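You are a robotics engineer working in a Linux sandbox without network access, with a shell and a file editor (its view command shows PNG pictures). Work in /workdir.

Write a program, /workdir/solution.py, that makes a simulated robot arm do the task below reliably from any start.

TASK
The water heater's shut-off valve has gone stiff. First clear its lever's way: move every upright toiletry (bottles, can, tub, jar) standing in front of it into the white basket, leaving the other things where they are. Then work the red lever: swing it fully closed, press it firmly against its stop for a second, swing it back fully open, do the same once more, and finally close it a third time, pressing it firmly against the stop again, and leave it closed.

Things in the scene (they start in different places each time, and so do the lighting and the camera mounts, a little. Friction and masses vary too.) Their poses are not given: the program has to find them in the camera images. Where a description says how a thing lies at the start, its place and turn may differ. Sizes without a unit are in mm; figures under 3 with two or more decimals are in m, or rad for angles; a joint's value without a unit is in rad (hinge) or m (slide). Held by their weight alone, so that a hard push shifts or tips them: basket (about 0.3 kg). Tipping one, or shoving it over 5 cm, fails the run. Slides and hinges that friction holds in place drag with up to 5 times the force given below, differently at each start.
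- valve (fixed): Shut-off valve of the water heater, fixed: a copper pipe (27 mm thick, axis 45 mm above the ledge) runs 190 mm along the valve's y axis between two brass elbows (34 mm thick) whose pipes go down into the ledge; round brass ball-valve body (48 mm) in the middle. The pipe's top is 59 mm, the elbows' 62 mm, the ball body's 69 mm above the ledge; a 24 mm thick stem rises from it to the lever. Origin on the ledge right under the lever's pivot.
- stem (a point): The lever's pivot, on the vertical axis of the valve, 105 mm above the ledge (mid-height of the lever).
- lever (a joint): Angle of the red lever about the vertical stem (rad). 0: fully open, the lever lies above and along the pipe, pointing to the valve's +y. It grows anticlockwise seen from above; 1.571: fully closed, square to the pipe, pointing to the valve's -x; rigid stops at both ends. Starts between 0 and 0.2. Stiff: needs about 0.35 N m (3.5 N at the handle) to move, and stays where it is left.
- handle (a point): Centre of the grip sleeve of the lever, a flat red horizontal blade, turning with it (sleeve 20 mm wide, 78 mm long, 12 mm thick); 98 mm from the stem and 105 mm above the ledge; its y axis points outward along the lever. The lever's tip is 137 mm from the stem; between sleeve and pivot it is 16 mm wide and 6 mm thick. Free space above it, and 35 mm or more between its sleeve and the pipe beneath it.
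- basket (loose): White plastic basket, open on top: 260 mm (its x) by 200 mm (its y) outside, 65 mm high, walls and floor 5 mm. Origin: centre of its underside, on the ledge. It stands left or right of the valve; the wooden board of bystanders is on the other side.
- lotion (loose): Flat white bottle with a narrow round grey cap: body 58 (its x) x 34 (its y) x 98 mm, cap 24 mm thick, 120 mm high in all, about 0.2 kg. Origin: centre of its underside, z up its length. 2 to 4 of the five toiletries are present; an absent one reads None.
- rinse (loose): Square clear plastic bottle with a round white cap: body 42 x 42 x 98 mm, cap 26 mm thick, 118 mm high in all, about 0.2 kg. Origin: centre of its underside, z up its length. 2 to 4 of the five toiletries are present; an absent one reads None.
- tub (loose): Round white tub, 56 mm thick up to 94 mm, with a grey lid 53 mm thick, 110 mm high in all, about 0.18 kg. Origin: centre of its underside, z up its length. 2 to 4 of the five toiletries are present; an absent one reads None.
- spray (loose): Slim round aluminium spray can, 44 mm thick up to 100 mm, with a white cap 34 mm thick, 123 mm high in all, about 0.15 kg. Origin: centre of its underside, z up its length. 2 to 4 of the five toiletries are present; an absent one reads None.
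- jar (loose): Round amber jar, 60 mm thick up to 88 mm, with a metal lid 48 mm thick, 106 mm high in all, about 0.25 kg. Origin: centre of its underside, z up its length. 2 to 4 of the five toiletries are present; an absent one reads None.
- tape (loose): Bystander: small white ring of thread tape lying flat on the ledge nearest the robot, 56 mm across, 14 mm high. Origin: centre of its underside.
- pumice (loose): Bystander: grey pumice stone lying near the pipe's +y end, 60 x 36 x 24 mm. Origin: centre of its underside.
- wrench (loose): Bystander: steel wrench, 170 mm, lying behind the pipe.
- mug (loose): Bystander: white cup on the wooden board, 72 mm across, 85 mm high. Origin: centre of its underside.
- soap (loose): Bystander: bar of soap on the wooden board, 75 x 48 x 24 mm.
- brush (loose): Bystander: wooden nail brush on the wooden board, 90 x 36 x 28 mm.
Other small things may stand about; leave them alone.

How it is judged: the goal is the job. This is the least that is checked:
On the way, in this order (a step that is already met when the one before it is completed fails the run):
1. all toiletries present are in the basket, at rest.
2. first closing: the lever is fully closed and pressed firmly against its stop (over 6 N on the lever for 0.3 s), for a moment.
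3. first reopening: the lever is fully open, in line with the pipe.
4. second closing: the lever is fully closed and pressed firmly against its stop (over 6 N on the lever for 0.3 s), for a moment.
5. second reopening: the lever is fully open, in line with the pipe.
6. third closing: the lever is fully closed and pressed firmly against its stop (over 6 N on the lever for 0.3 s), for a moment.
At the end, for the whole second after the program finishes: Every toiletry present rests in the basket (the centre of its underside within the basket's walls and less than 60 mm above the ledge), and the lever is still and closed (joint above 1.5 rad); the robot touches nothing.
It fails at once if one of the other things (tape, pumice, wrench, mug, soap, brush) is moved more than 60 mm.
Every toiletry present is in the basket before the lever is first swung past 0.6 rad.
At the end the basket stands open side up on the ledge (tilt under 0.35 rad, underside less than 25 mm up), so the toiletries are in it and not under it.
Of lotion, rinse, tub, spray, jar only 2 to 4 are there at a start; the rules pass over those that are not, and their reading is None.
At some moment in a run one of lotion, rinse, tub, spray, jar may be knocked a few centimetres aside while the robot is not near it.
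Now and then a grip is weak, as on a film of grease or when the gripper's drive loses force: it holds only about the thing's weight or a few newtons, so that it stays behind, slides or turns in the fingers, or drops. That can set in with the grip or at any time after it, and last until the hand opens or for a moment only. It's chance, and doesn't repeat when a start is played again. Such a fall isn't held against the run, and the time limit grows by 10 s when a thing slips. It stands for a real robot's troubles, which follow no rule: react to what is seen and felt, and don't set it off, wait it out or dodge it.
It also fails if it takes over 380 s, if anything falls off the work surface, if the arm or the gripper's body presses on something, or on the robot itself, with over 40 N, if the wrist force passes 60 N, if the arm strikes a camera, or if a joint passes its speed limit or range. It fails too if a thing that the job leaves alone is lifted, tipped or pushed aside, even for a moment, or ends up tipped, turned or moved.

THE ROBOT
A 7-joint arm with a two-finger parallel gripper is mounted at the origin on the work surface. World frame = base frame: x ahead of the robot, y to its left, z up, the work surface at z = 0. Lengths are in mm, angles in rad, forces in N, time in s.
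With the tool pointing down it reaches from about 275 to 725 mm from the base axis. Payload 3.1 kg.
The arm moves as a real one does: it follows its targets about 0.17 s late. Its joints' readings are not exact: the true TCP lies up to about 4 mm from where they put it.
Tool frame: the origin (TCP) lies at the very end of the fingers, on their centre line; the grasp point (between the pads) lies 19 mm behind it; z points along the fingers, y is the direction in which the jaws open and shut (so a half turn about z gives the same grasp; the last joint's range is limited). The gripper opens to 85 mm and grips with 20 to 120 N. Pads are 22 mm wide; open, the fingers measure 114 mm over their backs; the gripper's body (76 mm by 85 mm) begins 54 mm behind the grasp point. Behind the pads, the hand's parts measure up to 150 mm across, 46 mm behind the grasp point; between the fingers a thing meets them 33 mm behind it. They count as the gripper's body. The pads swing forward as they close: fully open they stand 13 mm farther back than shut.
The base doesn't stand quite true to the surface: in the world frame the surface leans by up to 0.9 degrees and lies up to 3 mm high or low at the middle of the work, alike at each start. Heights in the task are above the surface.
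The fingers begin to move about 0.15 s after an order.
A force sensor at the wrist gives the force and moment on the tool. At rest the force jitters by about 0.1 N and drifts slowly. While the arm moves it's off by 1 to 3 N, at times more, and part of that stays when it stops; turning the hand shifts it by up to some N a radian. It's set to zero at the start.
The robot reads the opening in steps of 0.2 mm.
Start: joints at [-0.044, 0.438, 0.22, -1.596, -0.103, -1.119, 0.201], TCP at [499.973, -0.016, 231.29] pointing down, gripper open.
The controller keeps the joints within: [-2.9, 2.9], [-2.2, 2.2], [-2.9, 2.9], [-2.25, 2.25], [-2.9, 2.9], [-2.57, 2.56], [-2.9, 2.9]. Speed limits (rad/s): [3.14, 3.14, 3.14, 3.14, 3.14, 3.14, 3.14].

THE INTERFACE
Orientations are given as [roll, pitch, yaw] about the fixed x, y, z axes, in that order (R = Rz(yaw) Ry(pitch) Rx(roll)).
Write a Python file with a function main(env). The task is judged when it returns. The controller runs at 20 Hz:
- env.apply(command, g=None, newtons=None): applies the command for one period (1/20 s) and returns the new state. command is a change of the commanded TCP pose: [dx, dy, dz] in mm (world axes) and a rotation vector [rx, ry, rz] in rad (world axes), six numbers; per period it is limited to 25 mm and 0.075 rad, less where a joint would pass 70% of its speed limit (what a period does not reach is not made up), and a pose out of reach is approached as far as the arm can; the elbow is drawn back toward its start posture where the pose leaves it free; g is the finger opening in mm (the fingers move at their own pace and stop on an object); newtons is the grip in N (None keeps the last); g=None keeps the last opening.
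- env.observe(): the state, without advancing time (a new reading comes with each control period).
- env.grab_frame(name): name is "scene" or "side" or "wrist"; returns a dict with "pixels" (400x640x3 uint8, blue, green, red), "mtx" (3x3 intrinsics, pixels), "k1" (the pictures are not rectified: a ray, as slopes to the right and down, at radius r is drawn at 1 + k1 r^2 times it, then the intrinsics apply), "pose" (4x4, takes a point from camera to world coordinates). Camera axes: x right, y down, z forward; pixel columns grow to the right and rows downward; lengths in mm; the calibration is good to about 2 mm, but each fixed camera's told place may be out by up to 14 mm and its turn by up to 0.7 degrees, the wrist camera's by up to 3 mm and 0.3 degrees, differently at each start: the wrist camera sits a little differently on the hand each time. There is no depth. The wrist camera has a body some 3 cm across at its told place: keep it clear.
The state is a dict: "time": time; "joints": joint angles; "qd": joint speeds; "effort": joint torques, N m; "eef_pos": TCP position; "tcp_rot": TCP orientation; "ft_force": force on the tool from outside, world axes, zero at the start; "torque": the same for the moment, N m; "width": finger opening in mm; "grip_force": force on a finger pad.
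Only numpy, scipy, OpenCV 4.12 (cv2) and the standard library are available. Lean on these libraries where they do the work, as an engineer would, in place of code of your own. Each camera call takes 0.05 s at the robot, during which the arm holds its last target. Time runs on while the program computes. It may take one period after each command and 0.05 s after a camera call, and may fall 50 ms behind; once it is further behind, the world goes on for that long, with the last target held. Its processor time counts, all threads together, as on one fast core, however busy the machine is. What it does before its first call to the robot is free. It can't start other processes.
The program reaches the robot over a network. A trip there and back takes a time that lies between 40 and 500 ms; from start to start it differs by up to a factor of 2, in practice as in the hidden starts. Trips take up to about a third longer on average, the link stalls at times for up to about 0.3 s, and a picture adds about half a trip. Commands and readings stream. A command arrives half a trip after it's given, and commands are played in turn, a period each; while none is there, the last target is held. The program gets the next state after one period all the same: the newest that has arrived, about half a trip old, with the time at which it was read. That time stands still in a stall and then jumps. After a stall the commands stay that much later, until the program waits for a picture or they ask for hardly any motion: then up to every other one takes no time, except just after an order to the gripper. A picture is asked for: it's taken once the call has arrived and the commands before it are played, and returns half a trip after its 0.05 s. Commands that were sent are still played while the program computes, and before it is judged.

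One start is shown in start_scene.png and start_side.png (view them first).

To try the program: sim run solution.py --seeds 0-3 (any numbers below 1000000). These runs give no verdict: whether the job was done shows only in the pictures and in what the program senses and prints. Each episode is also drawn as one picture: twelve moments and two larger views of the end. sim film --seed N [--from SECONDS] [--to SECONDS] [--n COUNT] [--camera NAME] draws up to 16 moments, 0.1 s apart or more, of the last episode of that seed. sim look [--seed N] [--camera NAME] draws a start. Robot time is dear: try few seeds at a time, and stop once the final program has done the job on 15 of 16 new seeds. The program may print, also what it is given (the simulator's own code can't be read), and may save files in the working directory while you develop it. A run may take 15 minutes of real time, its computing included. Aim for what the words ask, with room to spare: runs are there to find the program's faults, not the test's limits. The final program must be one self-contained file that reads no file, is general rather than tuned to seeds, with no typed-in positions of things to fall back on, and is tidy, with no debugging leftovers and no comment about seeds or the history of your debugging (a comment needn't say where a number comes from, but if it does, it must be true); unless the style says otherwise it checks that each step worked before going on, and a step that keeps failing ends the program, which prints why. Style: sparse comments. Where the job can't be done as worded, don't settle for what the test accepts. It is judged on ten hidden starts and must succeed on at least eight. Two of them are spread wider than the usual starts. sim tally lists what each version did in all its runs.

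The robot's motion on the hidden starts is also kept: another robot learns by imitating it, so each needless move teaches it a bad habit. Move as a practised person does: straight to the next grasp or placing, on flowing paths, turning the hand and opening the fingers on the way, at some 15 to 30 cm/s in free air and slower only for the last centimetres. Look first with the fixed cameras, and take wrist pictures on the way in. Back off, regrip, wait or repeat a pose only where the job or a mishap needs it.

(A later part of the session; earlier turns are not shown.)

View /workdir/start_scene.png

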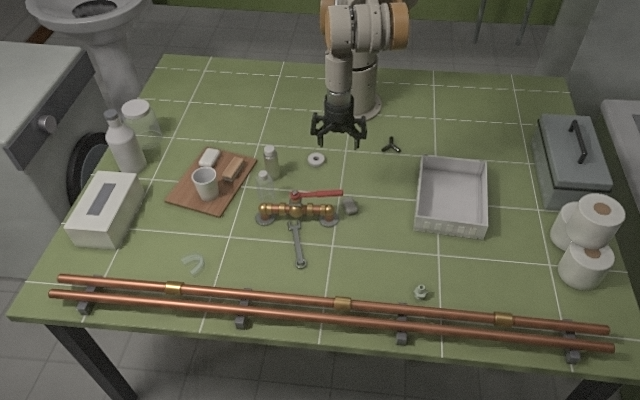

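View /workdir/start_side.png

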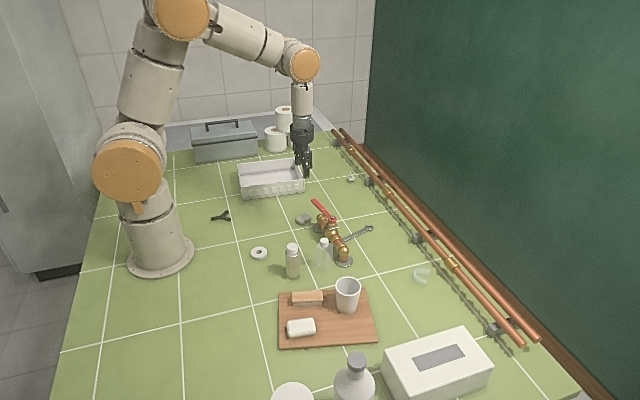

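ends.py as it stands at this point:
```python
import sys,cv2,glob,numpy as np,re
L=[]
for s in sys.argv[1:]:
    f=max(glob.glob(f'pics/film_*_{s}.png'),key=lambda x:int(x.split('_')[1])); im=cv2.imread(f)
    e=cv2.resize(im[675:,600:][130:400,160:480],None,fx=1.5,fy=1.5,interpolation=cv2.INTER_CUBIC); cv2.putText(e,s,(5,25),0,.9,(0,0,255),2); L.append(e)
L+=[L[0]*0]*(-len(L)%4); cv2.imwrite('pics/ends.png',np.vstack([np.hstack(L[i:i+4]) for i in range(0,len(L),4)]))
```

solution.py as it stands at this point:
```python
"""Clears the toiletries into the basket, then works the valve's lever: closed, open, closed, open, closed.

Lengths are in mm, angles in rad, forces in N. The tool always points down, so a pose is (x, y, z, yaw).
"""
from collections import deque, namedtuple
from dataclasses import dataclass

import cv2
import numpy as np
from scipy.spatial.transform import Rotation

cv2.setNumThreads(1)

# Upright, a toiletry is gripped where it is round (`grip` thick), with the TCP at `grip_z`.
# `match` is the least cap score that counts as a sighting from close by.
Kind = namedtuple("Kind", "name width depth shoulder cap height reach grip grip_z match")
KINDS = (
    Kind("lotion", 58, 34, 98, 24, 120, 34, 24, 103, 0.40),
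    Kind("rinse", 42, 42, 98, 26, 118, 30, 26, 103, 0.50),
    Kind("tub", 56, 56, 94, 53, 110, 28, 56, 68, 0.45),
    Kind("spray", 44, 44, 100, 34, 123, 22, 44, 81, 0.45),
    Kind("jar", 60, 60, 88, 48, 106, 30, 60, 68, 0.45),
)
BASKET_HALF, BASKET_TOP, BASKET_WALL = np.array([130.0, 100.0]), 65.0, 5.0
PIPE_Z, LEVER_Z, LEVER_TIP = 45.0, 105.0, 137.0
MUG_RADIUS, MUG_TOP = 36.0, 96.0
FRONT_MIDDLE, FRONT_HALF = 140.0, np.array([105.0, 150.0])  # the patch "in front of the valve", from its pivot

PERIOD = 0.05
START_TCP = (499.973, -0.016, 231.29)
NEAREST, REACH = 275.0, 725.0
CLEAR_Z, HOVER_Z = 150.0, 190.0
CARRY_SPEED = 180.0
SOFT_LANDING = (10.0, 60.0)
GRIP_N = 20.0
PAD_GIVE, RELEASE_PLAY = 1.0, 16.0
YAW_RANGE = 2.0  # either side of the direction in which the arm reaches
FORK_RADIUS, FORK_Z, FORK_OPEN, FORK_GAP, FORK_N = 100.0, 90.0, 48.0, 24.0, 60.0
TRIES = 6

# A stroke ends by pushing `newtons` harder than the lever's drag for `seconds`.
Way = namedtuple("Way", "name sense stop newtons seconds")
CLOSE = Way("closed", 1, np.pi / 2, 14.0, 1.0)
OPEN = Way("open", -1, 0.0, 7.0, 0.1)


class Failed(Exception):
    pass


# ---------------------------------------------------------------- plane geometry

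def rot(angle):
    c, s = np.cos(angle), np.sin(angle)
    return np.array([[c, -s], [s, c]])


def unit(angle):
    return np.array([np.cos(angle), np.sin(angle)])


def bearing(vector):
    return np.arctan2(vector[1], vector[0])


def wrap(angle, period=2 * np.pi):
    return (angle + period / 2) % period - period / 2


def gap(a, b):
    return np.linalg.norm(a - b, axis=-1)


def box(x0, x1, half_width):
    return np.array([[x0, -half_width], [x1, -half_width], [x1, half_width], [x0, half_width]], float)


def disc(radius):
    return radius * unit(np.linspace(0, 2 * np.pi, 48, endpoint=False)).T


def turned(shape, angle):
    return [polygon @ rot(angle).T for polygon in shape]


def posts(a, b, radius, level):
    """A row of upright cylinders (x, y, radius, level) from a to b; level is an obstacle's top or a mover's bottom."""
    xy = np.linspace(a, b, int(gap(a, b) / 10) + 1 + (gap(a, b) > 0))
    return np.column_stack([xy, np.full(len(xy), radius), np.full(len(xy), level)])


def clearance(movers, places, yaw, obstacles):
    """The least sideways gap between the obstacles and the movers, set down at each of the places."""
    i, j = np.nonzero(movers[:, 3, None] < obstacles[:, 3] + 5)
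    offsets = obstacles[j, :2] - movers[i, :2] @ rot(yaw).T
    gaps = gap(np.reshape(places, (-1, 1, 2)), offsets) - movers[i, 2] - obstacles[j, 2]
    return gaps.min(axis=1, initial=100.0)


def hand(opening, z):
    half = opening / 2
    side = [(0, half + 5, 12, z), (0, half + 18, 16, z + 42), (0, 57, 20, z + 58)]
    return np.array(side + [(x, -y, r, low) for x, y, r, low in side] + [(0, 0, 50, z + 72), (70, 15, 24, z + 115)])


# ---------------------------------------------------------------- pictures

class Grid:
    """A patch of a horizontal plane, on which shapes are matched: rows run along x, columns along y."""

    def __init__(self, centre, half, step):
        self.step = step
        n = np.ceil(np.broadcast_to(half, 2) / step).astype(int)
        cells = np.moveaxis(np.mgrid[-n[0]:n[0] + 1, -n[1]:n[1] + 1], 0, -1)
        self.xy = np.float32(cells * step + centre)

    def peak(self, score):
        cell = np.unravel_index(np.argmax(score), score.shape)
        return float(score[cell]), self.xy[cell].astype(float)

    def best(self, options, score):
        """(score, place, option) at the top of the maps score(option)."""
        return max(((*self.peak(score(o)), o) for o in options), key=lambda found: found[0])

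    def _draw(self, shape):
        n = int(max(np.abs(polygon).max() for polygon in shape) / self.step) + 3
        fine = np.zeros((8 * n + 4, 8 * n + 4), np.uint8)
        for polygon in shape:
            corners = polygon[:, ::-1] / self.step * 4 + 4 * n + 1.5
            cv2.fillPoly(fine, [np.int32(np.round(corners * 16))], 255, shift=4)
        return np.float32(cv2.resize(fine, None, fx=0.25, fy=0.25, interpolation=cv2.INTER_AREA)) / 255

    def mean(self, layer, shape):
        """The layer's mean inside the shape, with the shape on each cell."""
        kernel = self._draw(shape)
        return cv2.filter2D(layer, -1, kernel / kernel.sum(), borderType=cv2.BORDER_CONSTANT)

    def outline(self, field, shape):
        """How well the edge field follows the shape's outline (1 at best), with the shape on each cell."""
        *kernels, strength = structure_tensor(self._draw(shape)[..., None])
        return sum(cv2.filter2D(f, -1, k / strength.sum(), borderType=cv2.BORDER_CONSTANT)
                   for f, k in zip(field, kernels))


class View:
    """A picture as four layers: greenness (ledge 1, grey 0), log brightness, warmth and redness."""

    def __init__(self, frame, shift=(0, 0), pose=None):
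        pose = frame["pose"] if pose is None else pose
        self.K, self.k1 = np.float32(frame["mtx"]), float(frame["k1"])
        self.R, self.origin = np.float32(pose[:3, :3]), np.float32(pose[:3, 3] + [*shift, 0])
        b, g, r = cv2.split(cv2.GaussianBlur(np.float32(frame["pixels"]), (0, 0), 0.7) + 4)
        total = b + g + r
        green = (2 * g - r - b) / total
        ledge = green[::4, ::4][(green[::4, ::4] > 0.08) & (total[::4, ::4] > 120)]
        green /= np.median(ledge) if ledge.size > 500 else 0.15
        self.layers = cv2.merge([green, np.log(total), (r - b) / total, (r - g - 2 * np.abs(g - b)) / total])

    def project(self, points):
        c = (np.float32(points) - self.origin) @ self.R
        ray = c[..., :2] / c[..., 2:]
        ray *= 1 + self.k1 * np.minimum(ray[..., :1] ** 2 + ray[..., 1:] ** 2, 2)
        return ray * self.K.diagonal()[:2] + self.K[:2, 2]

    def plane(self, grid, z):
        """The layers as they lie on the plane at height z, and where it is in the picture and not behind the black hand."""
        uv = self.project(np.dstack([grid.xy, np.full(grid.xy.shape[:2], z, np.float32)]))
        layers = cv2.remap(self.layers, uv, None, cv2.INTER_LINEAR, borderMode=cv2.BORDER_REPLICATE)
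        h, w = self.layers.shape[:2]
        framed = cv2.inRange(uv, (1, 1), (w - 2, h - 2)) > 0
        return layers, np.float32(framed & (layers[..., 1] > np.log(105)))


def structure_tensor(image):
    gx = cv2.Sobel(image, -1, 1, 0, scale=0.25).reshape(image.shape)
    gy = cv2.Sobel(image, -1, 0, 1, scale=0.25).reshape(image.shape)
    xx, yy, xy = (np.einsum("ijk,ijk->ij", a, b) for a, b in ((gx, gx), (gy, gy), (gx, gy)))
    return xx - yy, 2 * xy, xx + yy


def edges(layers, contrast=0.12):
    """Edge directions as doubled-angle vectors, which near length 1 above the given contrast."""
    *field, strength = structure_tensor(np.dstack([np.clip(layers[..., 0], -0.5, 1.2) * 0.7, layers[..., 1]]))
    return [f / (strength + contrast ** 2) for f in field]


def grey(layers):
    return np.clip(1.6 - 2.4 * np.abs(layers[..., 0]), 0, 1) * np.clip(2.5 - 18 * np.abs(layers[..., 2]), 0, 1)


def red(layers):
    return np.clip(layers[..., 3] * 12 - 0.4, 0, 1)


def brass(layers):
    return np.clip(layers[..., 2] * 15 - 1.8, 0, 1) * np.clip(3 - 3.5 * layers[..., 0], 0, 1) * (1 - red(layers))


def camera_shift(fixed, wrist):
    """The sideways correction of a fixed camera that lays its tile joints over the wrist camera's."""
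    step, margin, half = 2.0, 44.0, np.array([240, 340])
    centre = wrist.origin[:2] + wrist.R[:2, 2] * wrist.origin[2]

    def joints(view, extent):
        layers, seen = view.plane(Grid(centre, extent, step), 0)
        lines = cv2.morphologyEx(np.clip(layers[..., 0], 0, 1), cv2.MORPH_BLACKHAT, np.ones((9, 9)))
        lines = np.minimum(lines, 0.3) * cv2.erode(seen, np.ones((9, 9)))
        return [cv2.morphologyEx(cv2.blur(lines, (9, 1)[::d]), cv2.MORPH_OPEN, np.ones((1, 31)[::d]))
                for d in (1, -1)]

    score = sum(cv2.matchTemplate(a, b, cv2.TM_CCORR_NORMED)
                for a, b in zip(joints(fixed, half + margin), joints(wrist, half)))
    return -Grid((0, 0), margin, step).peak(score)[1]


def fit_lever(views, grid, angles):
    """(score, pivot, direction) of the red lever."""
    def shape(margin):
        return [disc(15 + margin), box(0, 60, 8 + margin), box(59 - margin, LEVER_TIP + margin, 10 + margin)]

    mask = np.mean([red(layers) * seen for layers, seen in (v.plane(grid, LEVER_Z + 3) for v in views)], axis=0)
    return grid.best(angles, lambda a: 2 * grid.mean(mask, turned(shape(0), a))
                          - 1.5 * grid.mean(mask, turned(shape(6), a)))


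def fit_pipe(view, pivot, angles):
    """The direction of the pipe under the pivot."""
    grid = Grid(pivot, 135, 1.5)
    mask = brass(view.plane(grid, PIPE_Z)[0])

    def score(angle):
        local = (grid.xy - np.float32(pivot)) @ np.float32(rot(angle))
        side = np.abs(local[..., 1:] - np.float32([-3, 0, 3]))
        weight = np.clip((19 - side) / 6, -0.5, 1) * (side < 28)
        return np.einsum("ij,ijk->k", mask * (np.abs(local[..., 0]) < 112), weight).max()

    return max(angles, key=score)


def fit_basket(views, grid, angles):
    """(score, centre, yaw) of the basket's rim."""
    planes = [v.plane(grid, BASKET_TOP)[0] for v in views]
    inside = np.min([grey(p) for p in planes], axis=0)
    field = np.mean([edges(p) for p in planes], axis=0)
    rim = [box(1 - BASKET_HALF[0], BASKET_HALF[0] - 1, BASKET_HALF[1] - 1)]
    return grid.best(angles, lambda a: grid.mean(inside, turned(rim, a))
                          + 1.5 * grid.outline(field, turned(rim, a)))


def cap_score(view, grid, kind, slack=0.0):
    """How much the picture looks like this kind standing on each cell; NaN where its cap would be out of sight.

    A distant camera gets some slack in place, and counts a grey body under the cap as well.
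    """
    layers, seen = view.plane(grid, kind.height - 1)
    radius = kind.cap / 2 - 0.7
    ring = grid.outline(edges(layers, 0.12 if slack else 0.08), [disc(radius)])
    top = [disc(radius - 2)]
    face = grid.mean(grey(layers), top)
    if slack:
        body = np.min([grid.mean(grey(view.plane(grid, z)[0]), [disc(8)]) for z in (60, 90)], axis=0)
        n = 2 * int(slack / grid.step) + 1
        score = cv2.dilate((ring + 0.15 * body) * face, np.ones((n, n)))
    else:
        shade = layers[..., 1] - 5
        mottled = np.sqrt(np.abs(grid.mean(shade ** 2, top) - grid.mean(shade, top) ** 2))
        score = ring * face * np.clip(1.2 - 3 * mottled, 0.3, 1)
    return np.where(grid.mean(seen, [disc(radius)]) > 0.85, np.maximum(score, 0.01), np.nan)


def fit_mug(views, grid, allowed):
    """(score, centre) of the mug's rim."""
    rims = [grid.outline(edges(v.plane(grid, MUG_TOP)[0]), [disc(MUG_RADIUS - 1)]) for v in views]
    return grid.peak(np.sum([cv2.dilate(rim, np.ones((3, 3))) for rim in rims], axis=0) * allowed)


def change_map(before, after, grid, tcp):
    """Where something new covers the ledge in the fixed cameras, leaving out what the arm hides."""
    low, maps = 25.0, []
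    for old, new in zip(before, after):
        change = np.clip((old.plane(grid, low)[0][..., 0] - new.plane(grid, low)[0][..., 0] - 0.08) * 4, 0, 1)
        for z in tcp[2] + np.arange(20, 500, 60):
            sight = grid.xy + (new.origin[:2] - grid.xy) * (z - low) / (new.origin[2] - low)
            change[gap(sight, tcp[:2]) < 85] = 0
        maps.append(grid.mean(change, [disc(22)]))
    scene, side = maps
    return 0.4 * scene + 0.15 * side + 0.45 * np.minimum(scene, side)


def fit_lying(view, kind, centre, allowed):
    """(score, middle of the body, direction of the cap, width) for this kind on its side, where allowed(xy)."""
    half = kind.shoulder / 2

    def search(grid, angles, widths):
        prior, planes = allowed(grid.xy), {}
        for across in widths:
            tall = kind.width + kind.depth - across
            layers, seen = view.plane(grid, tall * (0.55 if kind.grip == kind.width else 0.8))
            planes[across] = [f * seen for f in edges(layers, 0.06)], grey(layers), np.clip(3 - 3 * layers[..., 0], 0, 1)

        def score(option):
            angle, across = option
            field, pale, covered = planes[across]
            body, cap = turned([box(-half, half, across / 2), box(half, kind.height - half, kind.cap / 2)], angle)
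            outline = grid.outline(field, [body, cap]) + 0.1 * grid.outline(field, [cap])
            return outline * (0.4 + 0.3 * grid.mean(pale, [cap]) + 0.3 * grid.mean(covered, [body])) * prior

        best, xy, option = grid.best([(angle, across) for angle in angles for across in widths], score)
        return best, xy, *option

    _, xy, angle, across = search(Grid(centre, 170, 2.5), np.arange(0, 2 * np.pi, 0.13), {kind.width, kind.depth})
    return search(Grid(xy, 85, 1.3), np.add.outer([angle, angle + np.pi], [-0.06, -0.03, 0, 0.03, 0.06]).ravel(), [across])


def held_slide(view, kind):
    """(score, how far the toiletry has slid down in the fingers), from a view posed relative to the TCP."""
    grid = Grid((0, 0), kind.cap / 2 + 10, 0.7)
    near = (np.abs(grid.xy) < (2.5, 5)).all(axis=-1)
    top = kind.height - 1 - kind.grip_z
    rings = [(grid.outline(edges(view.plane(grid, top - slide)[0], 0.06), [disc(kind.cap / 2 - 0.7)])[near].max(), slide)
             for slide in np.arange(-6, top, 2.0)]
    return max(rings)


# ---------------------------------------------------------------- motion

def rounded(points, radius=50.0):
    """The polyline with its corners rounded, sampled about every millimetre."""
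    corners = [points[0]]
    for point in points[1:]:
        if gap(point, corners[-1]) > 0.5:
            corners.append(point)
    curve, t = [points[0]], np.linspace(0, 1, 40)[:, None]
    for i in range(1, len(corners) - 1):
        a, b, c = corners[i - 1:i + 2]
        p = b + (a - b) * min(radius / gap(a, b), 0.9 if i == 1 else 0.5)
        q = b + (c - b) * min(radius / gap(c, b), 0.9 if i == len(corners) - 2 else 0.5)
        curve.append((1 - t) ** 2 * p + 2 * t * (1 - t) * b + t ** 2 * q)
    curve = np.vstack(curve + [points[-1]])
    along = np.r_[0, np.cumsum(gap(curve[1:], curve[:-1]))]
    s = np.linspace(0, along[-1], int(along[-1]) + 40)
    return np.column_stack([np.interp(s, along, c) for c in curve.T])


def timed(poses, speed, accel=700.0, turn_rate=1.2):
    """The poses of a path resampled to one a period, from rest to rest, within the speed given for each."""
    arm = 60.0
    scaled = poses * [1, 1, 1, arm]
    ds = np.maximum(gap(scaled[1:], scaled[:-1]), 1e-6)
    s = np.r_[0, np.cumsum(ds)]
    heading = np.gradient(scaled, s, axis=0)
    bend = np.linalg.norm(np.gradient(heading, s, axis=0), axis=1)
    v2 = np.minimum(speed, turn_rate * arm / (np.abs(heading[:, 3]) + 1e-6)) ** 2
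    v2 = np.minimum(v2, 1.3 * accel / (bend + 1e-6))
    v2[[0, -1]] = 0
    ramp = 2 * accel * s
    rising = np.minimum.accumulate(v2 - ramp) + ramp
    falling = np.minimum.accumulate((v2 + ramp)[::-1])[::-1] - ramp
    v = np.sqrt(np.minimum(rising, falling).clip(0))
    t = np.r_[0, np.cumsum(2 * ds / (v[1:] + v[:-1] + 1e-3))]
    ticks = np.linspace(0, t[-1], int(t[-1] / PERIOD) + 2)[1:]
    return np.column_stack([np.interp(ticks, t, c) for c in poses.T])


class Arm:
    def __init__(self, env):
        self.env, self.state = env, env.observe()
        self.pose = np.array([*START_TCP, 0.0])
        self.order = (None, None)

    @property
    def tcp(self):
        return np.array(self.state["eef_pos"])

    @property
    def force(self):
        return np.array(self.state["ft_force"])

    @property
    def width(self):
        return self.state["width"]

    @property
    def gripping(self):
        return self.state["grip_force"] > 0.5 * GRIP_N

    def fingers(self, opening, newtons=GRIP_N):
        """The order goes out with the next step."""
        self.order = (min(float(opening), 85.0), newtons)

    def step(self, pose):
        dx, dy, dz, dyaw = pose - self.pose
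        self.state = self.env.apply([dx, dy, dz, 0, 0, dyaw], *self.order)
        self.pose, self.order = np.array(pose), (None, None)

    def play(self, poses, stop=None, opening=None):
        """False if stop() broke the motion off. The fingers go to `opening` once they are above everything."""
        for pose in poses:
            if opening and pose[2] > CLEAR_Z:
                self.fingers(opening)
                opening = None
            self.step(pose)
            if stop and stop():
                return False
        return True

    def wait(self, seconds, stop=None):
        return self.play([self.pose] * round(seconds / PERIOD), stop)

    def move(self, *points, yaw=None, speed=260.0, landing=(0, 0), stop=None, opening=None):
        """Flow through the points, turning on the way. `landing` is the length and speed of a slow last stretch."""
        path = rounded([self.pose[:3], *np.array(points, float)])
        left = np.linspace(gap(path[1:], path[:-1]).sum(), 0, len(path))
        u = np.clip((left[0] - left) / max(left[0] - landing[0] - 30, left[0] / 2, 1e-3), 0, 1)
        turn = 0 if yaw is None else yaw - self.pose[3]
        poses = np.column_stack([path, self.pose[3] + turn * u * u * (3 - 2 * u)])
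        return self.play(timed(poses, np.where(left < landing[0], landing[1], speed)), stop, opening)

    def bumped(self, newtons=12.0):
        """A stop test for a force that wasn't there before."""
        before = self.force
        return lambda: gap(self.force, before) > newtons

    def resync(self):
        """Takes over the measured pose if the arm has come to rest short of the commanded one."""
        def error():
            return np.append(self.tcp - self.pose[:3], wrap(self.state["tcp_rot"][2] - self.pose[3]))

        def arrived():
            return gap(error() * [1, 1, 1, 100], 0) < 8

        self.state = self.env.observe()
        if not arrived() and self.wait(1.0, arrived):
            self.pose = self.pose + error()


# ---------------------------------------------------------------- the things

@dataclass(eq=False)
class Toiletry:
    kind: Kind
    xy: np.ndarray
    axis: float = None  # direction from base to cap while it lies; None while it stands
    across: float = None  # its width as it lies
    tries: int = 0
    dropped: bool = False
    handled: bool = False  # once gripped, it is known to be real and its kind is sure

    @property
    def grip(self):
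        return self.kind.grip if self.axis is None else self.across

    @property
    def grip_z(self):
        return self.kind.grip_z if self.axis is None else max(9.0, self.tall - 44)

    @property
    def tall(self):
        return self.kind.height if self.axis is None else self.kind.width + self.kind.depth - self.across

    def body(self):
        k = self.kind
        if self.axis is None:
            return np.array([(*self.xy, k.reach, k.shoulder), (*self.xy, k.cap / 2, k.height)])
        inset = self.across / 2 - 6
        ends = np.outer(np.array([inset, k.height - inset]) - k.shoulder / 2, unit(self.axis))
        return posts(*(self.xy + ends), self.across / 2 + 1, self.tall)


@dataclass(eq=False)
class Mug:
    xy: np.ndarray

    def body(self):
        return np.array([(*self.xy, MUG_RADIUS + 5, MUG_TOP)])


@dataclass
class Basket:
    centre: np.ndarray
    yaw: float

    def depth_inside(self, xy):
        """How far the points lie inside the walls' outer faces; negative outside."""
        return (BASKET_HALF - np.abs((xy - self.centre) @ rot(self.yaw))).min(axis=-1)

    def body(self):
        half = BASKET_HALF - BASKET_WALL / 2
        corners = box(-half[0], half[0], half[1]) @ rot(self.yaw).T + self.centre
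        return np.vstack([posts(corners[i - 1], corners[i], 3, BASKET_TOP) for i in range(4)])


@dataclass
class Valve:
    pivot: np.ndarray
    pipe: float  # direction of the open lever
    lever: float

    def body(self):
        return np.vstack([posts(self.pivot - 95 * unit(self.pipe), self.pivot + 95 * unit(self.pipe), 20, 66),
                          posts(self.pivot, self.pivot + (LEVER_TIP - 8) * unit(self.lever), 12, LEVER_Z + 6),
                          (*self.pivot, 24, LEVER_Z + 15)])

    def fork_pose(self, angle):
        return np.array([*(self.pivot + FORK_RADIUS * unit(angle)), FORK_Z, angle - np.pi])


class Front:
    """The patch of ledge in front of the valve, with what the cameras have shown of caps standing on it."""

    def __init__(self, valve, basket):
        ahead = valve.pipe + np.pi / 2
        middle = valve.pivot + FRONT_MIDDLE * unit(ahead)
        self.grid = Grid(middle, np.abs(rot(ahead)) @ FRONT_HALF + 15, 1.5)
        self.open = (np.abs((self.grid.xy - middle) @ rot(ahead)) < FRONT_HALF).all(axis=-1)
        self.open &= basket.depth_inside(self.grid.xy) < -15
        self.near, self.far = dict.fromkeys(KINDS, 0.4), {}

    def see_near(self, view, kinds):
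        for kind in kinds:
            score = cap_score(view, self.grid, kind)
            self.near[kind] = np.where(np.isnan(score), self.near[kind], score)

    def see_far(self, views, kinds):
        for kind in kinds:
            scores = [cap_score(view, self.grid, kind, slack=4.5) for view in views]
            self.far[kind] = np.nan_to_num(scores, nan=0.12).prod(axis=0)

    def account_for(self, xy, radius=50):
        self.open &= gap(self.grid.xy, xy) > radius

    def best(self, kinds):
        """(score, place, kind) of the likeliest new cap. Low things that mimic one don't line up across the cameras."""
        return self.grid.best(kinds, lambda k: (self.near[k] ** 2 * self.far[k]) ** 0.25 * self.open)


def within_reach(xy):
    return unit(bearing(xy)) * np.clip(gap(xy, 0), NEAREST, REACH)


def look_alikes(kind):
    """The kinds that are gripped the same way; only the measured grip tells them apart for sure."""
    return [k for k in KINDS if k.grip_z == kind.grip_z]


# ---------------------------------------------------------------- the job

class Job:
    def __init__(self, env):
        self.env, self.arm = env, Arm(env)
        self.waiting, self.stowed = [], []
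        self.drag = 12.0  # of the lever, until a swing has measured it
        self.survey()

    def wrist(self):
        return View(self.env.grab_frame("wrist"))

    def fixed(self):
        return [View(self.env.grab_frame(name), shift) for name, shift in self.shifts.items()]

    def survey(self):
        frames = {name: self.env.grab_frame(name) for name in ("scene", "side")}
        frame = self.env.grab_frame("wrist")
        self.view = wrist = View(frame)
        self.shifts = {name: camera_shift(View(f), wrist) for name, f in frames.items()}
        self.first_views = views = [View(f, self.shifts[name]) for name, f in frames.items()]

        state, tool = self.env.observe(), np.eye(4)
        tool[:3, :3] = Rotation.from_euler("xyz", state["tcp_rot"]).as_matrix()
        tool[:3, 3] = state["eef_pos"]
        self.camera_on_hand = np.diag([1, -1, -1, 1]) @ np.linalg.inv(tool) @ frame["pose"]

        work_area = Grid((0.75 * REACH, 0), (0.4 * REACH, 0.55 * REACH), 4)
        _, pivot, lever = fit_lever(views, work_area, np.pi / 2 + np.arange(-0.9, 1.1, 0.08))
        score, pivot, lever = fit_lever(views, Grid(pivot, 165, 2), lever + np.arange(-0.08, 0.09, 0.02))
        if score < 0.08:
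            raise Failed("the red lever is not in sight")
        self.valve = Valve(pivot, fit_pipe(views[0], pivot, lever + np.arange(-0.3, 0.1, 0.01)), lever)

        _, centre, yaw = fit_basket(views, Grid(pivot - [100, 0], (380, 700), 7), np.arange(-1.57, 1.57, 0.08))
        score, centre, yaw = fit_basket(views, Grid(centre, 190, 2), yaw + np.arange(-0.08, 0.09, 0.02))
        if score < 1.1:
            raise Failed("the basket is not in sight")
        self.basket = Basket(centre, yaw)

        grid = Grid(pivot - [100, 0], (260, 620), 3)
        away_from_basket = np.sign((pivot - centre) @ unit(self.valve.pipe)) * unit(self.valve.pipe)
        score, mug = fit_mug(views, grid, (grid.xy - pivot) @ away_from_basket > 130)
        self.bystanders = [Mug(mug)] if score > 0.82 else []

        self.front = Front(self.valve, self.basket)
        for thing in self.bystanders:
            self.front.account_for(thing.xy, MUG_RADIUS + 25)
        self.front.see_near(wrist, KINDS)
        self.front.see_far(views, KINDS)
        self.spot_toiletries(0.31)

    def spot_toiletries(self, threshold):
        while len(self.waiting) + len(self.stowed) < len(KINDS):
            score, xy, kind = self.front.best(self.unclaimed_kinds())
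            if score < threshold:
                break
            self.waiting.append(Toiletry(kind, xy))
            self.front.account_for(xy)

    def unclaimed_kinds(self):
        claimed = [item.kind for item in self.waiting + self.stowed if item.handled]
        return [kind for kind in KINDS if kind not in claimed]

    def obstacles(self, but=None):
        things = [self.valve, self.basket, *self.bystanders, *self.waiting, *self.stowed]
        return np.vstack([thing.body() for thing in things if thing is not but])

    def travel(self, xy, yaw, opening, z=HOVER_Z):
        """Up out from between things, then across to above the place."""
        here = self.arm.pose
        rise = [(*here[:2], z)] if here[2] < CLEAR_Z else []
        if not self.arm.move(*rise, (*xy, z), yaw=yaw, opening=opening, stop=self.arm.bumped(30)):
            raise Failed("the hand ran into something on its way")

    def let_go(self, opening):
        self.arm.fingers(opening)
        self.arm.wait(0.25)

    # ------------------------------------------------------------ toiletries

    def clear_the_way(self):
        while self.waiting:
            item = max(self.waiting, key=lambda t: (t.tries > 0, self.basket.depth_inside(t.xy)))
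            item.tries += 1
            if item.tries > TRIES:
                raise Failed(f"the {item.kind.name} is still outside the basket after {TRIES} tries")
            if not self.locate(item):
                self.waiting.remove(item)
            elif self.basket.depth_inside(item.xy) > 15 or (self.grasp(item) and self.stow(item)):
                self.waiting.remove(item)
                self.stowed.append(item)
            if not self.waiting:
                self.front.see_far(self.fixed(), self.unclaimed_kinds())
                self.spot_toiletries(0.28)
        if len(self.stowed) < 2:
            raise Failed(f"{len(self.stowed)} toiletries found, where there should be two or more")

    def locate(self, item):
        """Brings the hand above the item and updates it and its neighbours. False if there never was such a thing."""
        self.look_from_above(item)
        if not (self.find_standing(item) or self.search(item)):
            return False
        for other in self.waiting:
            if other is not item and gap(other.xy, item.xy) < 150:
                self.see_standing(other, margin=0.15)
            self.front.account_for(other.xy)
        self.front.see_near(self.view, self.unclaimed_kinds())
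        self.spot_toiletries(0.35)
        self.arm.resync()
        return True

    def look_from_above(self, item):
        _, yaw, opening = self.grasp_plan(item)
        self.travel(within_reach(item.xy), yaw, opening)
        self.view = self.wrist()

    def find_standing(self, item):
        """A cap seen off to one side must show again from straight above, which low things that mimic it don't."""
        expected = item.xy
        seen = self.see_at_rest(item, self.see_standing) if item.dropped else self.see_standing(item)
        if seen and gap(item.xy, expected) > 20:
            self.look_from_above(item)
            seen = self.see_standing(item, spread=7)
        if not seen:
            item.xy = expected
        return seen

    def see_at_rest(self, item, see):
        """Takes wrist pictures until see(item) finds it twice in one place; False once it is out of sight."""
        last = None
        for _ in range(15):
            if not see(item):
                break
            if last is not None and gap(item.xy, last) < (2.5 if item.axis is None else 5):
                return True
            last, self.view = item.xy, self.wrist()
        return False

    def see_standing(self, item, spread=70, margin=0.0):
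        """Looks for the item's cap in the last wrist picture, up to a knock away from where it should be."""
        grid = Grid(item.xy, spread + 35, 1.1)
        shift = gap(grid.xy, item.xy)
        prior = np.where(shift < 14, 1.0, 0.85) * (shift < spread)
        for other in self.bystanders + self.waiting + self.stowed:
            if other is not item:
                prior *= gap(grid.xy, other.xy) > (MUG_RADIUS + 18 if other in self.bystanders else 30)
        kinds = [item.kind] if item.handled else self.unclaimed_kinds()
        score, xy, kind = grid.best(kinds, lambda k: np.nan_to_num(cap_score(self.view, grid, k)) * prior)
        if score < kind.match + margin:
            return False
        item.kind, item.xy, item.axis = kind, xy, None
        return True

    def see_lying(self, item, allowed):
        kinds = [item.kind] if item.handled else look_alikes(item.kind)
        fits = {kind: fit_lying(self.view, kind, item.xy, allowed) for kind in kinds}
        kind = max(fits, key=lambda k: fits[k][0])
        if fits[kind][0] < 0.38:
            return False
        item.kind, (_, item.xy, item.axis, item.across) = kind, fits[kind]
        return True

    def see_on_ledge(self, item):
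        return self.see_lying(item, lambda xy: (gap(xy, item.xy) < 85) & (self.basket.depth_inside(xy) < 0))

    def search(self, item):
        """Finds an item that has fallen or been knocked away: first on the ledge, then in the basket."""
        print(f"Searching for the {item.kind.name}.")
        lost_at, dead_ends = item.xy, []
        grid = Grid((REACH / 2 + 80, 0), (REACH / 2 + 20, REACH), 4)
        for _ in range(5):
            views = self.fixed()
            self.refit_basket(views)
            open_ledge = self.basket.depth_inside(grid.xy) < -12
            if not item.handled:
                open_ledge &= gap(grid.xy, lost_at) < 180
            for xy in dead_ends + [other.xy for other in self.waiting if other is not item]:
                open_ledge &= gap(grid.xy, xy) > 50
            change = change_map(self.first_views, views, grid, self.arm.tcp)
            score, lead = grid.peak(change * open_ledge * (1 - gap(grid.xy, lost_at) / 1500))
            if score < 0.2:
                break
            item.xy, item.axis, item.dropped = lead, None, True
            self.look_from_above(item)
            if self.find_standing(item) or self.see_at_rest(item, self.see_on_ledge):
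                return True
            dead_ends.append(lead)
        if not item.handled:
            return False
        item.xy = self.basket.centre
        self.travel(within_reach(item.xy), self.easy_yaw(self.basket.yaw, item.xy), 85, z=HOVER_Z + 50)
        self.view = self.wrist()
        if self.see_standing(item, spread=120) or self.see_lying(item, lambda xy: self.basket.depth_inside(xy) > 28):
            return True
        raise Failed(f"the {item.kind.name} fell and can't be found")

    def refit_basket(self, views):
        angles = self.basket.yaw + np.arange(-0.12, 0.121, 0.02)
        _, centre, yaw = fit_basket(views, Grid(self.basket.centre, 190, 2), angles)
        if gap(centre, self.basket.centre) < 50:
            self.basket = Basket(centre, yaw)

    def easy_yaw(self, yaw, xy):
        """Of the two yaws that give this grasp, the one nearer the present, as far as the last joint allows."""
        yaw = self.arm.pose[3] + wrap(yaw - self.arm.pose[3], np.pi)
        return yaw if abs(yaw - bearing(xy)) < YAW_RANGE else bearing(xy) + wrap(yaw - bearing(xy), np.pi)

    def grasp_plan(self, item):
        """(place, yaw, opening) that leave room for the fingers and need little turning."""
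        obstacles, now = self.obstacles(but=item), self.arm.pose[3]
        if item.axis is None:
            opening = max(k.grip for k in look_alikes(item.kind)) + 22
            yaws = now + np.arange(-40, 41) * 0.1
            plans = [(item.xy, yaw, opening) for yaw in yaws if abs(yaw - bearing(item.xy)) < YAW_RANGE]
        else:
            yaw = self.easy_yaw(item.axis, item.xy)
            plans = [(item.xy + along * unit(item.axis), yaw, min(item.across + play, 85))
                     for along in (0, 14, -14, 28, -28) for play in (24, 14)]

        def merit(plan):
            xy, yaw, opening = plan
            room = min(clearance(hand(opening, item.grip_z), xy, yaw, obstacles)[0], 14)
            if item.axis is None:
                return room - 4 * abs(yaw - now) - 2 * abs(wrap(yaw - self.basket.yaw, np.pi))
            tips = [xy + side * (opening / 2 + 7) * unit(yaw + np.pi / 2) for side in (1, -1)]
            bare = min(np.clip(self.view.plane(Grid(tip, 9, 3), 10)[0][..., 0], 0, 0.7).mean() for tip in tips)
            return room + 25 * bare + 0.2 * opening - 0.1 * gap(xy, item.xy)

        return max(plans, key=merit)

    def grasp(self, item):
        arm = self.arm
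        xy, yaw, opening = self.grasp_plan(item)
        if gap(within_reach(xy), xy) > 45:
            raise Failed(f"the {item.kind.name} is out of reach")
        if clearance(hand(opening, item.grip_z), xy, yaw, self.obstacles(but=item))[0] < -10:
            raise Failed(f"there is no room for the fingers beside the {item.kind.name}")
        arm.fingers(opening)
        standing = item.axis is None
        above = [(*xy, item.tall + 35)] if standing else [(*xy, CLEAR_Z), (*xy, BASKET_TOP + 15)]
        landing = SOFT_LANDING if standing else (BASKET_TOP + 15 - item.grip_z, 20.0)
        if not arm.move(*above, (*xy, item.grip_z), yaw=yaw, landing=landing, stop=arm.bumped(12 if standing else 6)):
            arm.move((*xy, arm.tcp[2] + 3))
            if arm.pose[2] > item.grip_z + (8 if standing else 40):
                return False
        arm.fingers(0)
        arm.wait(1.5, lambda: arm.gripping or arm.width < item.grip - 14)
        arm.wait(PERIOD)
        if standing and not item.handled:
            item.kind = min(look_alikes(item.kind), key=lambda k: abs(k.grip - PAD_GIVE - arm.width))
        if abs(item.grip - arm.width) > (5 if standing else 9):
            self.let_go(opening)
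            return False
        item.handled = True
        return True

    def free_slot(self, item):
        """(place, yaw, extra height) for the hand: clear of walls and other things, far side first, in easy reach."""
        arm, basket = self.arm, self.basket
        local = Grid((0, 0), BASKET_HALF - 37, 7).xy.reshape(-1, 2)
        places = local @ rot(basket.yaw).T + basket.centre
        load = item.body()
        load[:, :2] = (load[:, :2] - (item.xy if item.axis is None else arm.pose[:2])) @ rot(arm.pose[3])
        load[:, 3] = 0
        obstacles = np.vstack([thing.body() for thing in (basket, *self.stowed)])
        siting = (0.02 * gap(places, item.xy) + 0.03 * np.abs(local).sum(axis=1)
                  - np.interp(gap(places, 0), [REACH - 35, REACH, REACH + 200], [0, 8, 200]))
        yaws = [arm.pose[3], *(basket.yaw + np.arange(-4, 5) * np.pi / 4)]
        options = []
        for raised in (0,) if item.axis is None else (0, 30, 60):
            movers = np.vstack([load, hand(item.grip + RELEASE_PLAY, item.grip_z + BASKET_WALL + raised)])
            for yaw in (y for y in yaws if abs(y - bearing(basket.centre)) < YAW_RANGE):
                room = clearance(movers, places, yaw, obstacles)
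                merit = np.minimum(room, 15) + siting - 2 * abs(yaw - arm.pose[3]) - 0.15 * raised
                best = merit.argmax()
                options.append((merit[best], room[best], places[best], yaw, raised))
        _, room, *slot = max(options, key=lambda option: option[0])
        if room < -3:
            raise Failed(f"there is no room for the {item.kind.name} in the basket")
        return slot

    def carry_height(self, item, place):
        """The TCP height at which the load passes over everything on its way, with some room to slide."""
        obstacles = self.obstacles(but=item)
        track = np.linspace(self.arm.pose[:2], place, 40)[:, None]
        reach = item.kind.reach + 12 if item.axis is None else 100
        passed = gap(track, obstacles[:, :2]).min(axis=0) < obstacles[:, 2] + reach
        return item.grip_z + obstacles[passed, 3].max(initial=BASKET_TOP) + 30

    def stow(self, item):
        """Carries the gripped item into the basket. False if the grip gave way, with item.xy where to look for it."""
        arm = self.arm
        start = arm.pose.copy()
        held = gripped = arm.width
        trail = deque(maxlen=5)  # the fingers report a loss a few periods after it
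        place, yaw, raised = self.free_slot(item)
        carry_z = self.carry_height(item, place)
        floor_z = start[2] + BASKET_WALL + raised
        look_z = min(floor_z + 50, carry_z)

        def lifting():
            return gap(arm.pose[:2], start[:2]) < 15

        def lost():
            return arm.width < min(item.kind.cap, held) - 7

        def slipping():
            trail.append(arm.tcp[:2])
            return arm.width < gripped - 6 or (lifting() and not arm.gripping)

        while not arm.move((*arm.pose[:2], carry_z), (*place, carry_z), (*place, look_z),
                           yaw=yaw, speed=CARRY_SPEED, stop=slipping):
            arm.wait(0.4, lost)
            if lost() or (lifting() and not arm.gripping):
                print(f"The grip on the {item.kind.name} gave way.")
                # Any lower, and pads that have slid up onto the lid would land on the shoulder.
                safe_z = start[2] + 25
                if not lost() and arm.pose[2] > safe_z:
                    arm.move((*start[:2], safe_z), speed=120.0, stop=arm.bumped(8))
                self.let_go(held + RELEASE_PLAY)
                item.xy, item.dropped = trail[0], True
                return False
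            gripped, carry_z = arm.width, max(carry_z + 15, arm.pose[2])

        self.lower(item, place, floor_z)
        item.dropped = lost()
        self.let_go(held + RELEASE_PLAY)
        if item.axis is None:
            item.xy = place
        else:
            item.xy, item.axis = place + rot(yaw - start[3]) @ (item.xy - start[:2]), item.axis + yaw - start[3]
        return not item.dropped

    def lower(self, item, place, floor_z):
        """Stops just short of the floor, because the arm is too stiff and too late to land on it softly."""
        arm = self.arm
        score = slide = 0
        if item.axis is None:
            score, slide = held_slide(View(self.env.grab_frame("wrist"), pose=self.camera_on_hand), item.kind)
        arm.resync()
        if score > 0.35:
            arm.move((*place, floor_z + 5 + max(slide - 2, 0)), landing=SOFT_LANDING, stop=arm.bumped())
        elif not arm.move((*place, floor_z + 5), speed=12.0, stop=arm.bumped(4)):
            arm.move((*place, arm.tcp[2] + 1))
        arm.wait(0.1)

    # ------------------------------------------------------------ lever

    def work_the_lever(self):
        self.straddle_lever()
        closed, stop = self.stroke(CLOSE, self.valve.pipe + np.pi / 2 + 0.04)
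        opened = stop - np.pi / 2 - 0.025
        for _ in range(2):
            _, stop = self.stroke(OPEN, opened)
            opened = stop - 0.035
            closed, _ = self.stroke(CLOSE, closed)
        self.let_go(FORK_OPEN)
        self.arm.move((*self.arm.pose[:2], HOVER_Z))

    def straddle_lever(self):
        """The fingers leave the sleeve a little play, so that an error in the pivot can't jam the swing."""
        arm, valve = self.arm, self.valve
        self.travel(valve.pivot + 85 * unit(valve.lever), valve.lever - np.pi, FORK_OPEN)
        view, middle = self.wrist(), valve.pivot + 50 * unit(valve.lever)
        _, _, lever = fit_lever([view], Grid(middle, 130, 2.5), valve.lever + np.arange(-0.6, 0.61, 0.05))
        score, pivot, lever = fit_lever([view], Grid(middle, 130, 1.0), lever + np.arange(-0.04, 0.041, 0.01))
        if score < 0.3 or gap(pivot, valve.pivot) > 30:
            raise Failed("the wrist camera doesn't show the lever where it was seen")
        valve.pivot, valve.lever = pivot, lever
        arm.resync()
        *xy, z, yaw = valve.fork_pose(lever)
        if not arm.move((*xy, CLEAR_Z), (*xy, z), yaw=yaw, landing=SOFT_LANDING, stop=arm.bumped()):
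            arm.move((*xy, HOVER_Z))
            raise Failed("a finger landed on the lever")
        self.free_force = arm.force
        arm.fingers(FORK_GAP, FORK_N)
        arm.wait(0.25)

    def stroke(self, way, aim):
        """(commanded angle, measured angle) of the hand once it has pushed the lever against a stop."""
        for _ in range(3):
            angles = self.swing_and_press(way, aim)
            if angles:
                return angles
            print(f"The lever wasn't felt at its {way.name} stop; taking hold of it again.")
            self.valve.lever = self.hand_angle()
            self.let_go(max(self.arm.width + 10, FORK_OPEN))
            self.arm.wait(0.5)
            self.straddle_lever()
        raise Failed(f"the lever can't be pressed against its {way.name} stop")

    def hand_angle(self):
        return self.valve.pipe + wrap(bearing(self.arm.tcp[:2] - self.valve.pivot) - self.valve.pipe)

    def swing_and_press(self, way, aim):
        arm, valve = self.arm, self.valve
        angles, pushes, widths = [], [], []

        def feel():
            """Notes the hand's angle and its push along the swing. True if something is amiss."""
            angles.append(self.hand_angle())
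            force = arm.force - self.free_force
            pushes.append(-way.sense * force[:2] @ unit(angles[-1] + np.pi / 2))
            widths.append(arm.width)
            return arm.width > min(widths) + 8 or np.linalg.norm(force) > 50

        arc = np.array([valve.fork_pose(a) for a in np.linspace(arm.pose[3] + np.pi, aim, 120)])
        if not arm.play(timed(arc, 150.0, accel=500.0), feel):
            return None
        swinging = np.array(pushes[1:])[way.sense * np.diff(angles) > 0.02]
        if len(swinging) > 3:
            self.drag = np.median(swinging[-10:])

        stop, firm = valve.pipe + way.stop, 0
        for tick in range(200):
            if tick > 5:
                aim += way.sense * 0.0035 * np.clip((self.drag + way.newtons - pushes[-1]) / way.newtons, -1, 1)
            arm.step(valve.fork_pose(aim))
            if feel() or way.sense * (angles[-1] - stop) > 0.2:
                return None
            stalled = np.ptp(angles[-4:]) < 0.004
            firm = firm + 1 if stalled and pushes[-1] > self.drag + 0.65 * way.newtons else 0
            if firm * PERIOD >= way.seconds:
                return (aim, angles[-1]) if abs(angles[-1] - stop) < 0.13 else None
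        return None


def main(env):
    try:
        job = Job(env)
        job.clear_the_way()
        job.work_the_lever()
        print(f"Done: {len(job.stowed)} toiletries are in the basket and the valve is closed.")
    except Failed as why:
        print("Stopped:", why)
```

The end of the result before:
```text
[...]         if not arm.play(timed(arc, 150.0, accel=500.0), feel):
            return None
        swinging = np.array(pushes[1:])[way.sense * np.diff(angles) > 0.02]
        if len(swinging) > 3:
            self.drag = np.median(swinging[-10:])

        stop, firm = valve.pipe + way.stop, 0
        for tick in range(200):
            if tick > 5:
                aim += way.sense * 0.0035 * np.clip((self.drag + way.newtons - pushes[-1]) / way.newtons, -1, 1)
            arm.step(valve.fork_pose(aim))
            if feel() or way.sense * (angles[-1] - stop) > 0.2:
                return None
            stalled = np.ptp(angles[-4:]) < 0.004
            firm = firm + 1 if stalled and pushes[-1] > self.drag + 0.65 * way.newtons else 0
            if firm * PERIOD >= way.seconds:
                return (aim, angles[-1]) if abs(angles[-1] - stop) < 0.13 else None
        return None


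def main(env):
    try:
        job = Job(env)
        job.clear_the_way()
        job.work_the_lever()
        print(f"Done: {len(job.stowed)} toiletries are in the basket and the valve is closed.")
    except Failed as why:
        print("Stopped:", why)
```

```bash
cd /workdir; python3 - <<'E'
s=open('debug_version.py').read()
def rep(a,b):
    global s
    assert s.count(a)==1,a
    s=s.replace(a,b)
rep('"""The layers as they lie on the plane at height z, and where it is in the picture and not behind the black hand."""','"""The layers as they lie on the plane at height z, and where it is in frame and not behind the black hand."""')
rep('''            planes[across] = [f * seen for f in edges(layers, 0.06)], grey(layers), np.clip(3 - 3 * layers[..., 0], 0, 1)
''','''            covered = np.clip(3 - 3 * layers[..., 0], 0, 1)
            planes[across] = [f * seen for f in edges(layers, 0.06)], grey(layers), covered
''')
rep('''    return search(Grid(xy, 85, 1.3), np.add.outer([angle, angle + np.pi], [-0.06, -0.03, 0, 0.03, 0.06]).ravel(), [across])
''','''    either_way = np.add.outer([angle, angle + np.pi], np.linspace(-0.06, 0.06, 5)).ravel()
    return search(Grid(xy, 85, 1.3), either_way, [across])
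''')
rep('''    rings = [(grid.outline(edges(view.plane(grid, top - slide)[0], 0.06), [disc(kind.cap / 2 - 0.7)])[near].max(), slide)
             for slide in np.arange(-6, top, 2.0)]
    return max(rings)
''','''    cap = [disc(kind.cap / 2 - 0.7)]
    return max((grid.outline(edges(view.plane(grid, top - slide)[0], 0.06), cap)[near].max(), slide)
               for slide in np.arange(-6, top, 2.0))
''')
rep("self.lower(item, place, floor_z)","self.lower(item, place, floor_z, lost)")
rep("def lower(self, item, place, floor_z):","def lower(self, item, place, floor_z, lost):")
rep('''        if score > 0.35:
            arm.move((*place, floor_z + 5 + max(slide - 2, 0)), landing=SOFT_LANDING, stop=arm.bumped())
        elif not arm.move((*place, floor_z + 5), speed=12.0, stop=arm.bumped(4)):
            arm.move((*place, arm.tcp[2] + 1))
''','''        if lost():
            return
        height_known = score > 0.35
        z = floor_z + 5 + (max(slide - 2, 0) if height_known else 0)
        pace = {"landing": SOFT_LANDING} if height_known else {"speed": 12.0}
        touched = arm.bumped(12 if height_known else 4)
        if not arm.move((*place, z), stop=lambda: touched() or lost(), **pace):
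            arm.move((*place, arm.tcp[2] + 1))
''')
rep('''def hand(opening, z):
''','''def hand(opening, z):
    """Fingers, links, body and wrist camera as posts about a TCP at height z."""
''')
open('debug_version.py','w').write(s)
E
grep -v '# DBG' debug_version.py > solution.py; awk 'length>120{print FILENAME": "FNR}' solution.py; sim run solution.py --seeds 100-107; python3 ends.py {100..107}
```

View /workdir/pics/ends.png

```text
seed 100: ran (39.79 s, 1.26 s of it while the program computed)
  peaks (forces smoothed over 0.04 s; joint_speed as a share of its limit): {'wrist_N': 37.36, 'joint_speed': 0.38}
  printed:
    Done: 2 toiletries are in the basket and the valve is closed.
seed 101: ran (58.65 s, 1.32 s of it while the program computed)
  peaks (forces smoothed over 0.04 s; joint_speed as a share of its limit): {'wrist_N': 35.04, 'joint_speed': 0.5}
  printed:
    Done: 4 toiletries are in the basket and the valve is closed.
seed 102: ran (36.73 s, 0.94 s of it while the program computed)
  peaks (forces smoothed over 0.04 s; joint_speed as a share of its limit): {'wrist_N': 27.25, 'joint_speed': 0.47}
  printed:
    Done: 2 toiletries are in the basket and the valve is closed.
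seed 103: ran (44.51 s, 1.29 s of it while the program computed)
  peaks (forces smoothed over 0.04 s; joint_speed as a share of its limit): {'wrist_N': 31.95, 'joint_speed': 0.4}
  printed:
    The grip on the spray gave way.
    Done: 2 toiletries are in the basket and the valve is closed.
seed 104: ran (46.73 s, 1.07 s of it while the program computed)
  peaks (forces smoothed over 0.04 s; joint_speed as a share of its limit): {'wrist_N': 37.91, 'joint_speed': 0.39}
  printed:
    Done: 3 toiletries are in the basket and the valve is closed.
seed 105: ran (49.81 s, 1.17 s of it while the program computed)
  peaks (forces smoothed over 0.04 s; joint_speed as a share of its limit): {'wrist_N': 34.91, 'joint_speed': 0.48}
  printed:
    Done: 3 toiletries are in the basket and the valve is closed.
seed 106: ran (59.48 s, 1.39 s of it while the program computed)
  peaks (forces smoothed over 0.04 s; joint_speed as a share of its limit): {'wrist_N': 33.5, 'joint_speed': 0.39}
  printed:
    Done: 4 toiletries are in the basket and the valve is closed.
seed 107: ran (63.98 s, 1.57 s of it while the program computed)
  peaks (forces smoothed over 0.04 s; joint_speed as a share of its limit): {'wrist_N': 28.45, 'joint_speed': 0.4}
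  printed:
    The grip on the rinse gave way.
    Done: 4 toiletries are in the basket and the valve is closed.
seed 100 drawn, picture: /workdir/pics/film_59_100.png
seed 101 drawn, picture: /workdir/pics/film_59_101.png
seed 102 drawn, picture: /workdir/pics/film_59_102.png
seed 103 drawn, picture: /workdir/pics/film_59_103.png
seed 104 drawn, picture: /workdir/pics/film_59_104.png
seed 105 drawn, picture: /workdir/pics/film_59_105.png
seed 106 drawn, picture: /workdir/pics/film_59_106.png
seed 107 drawn, picture: /workdir/pics/film_59_107.png
8 run
```

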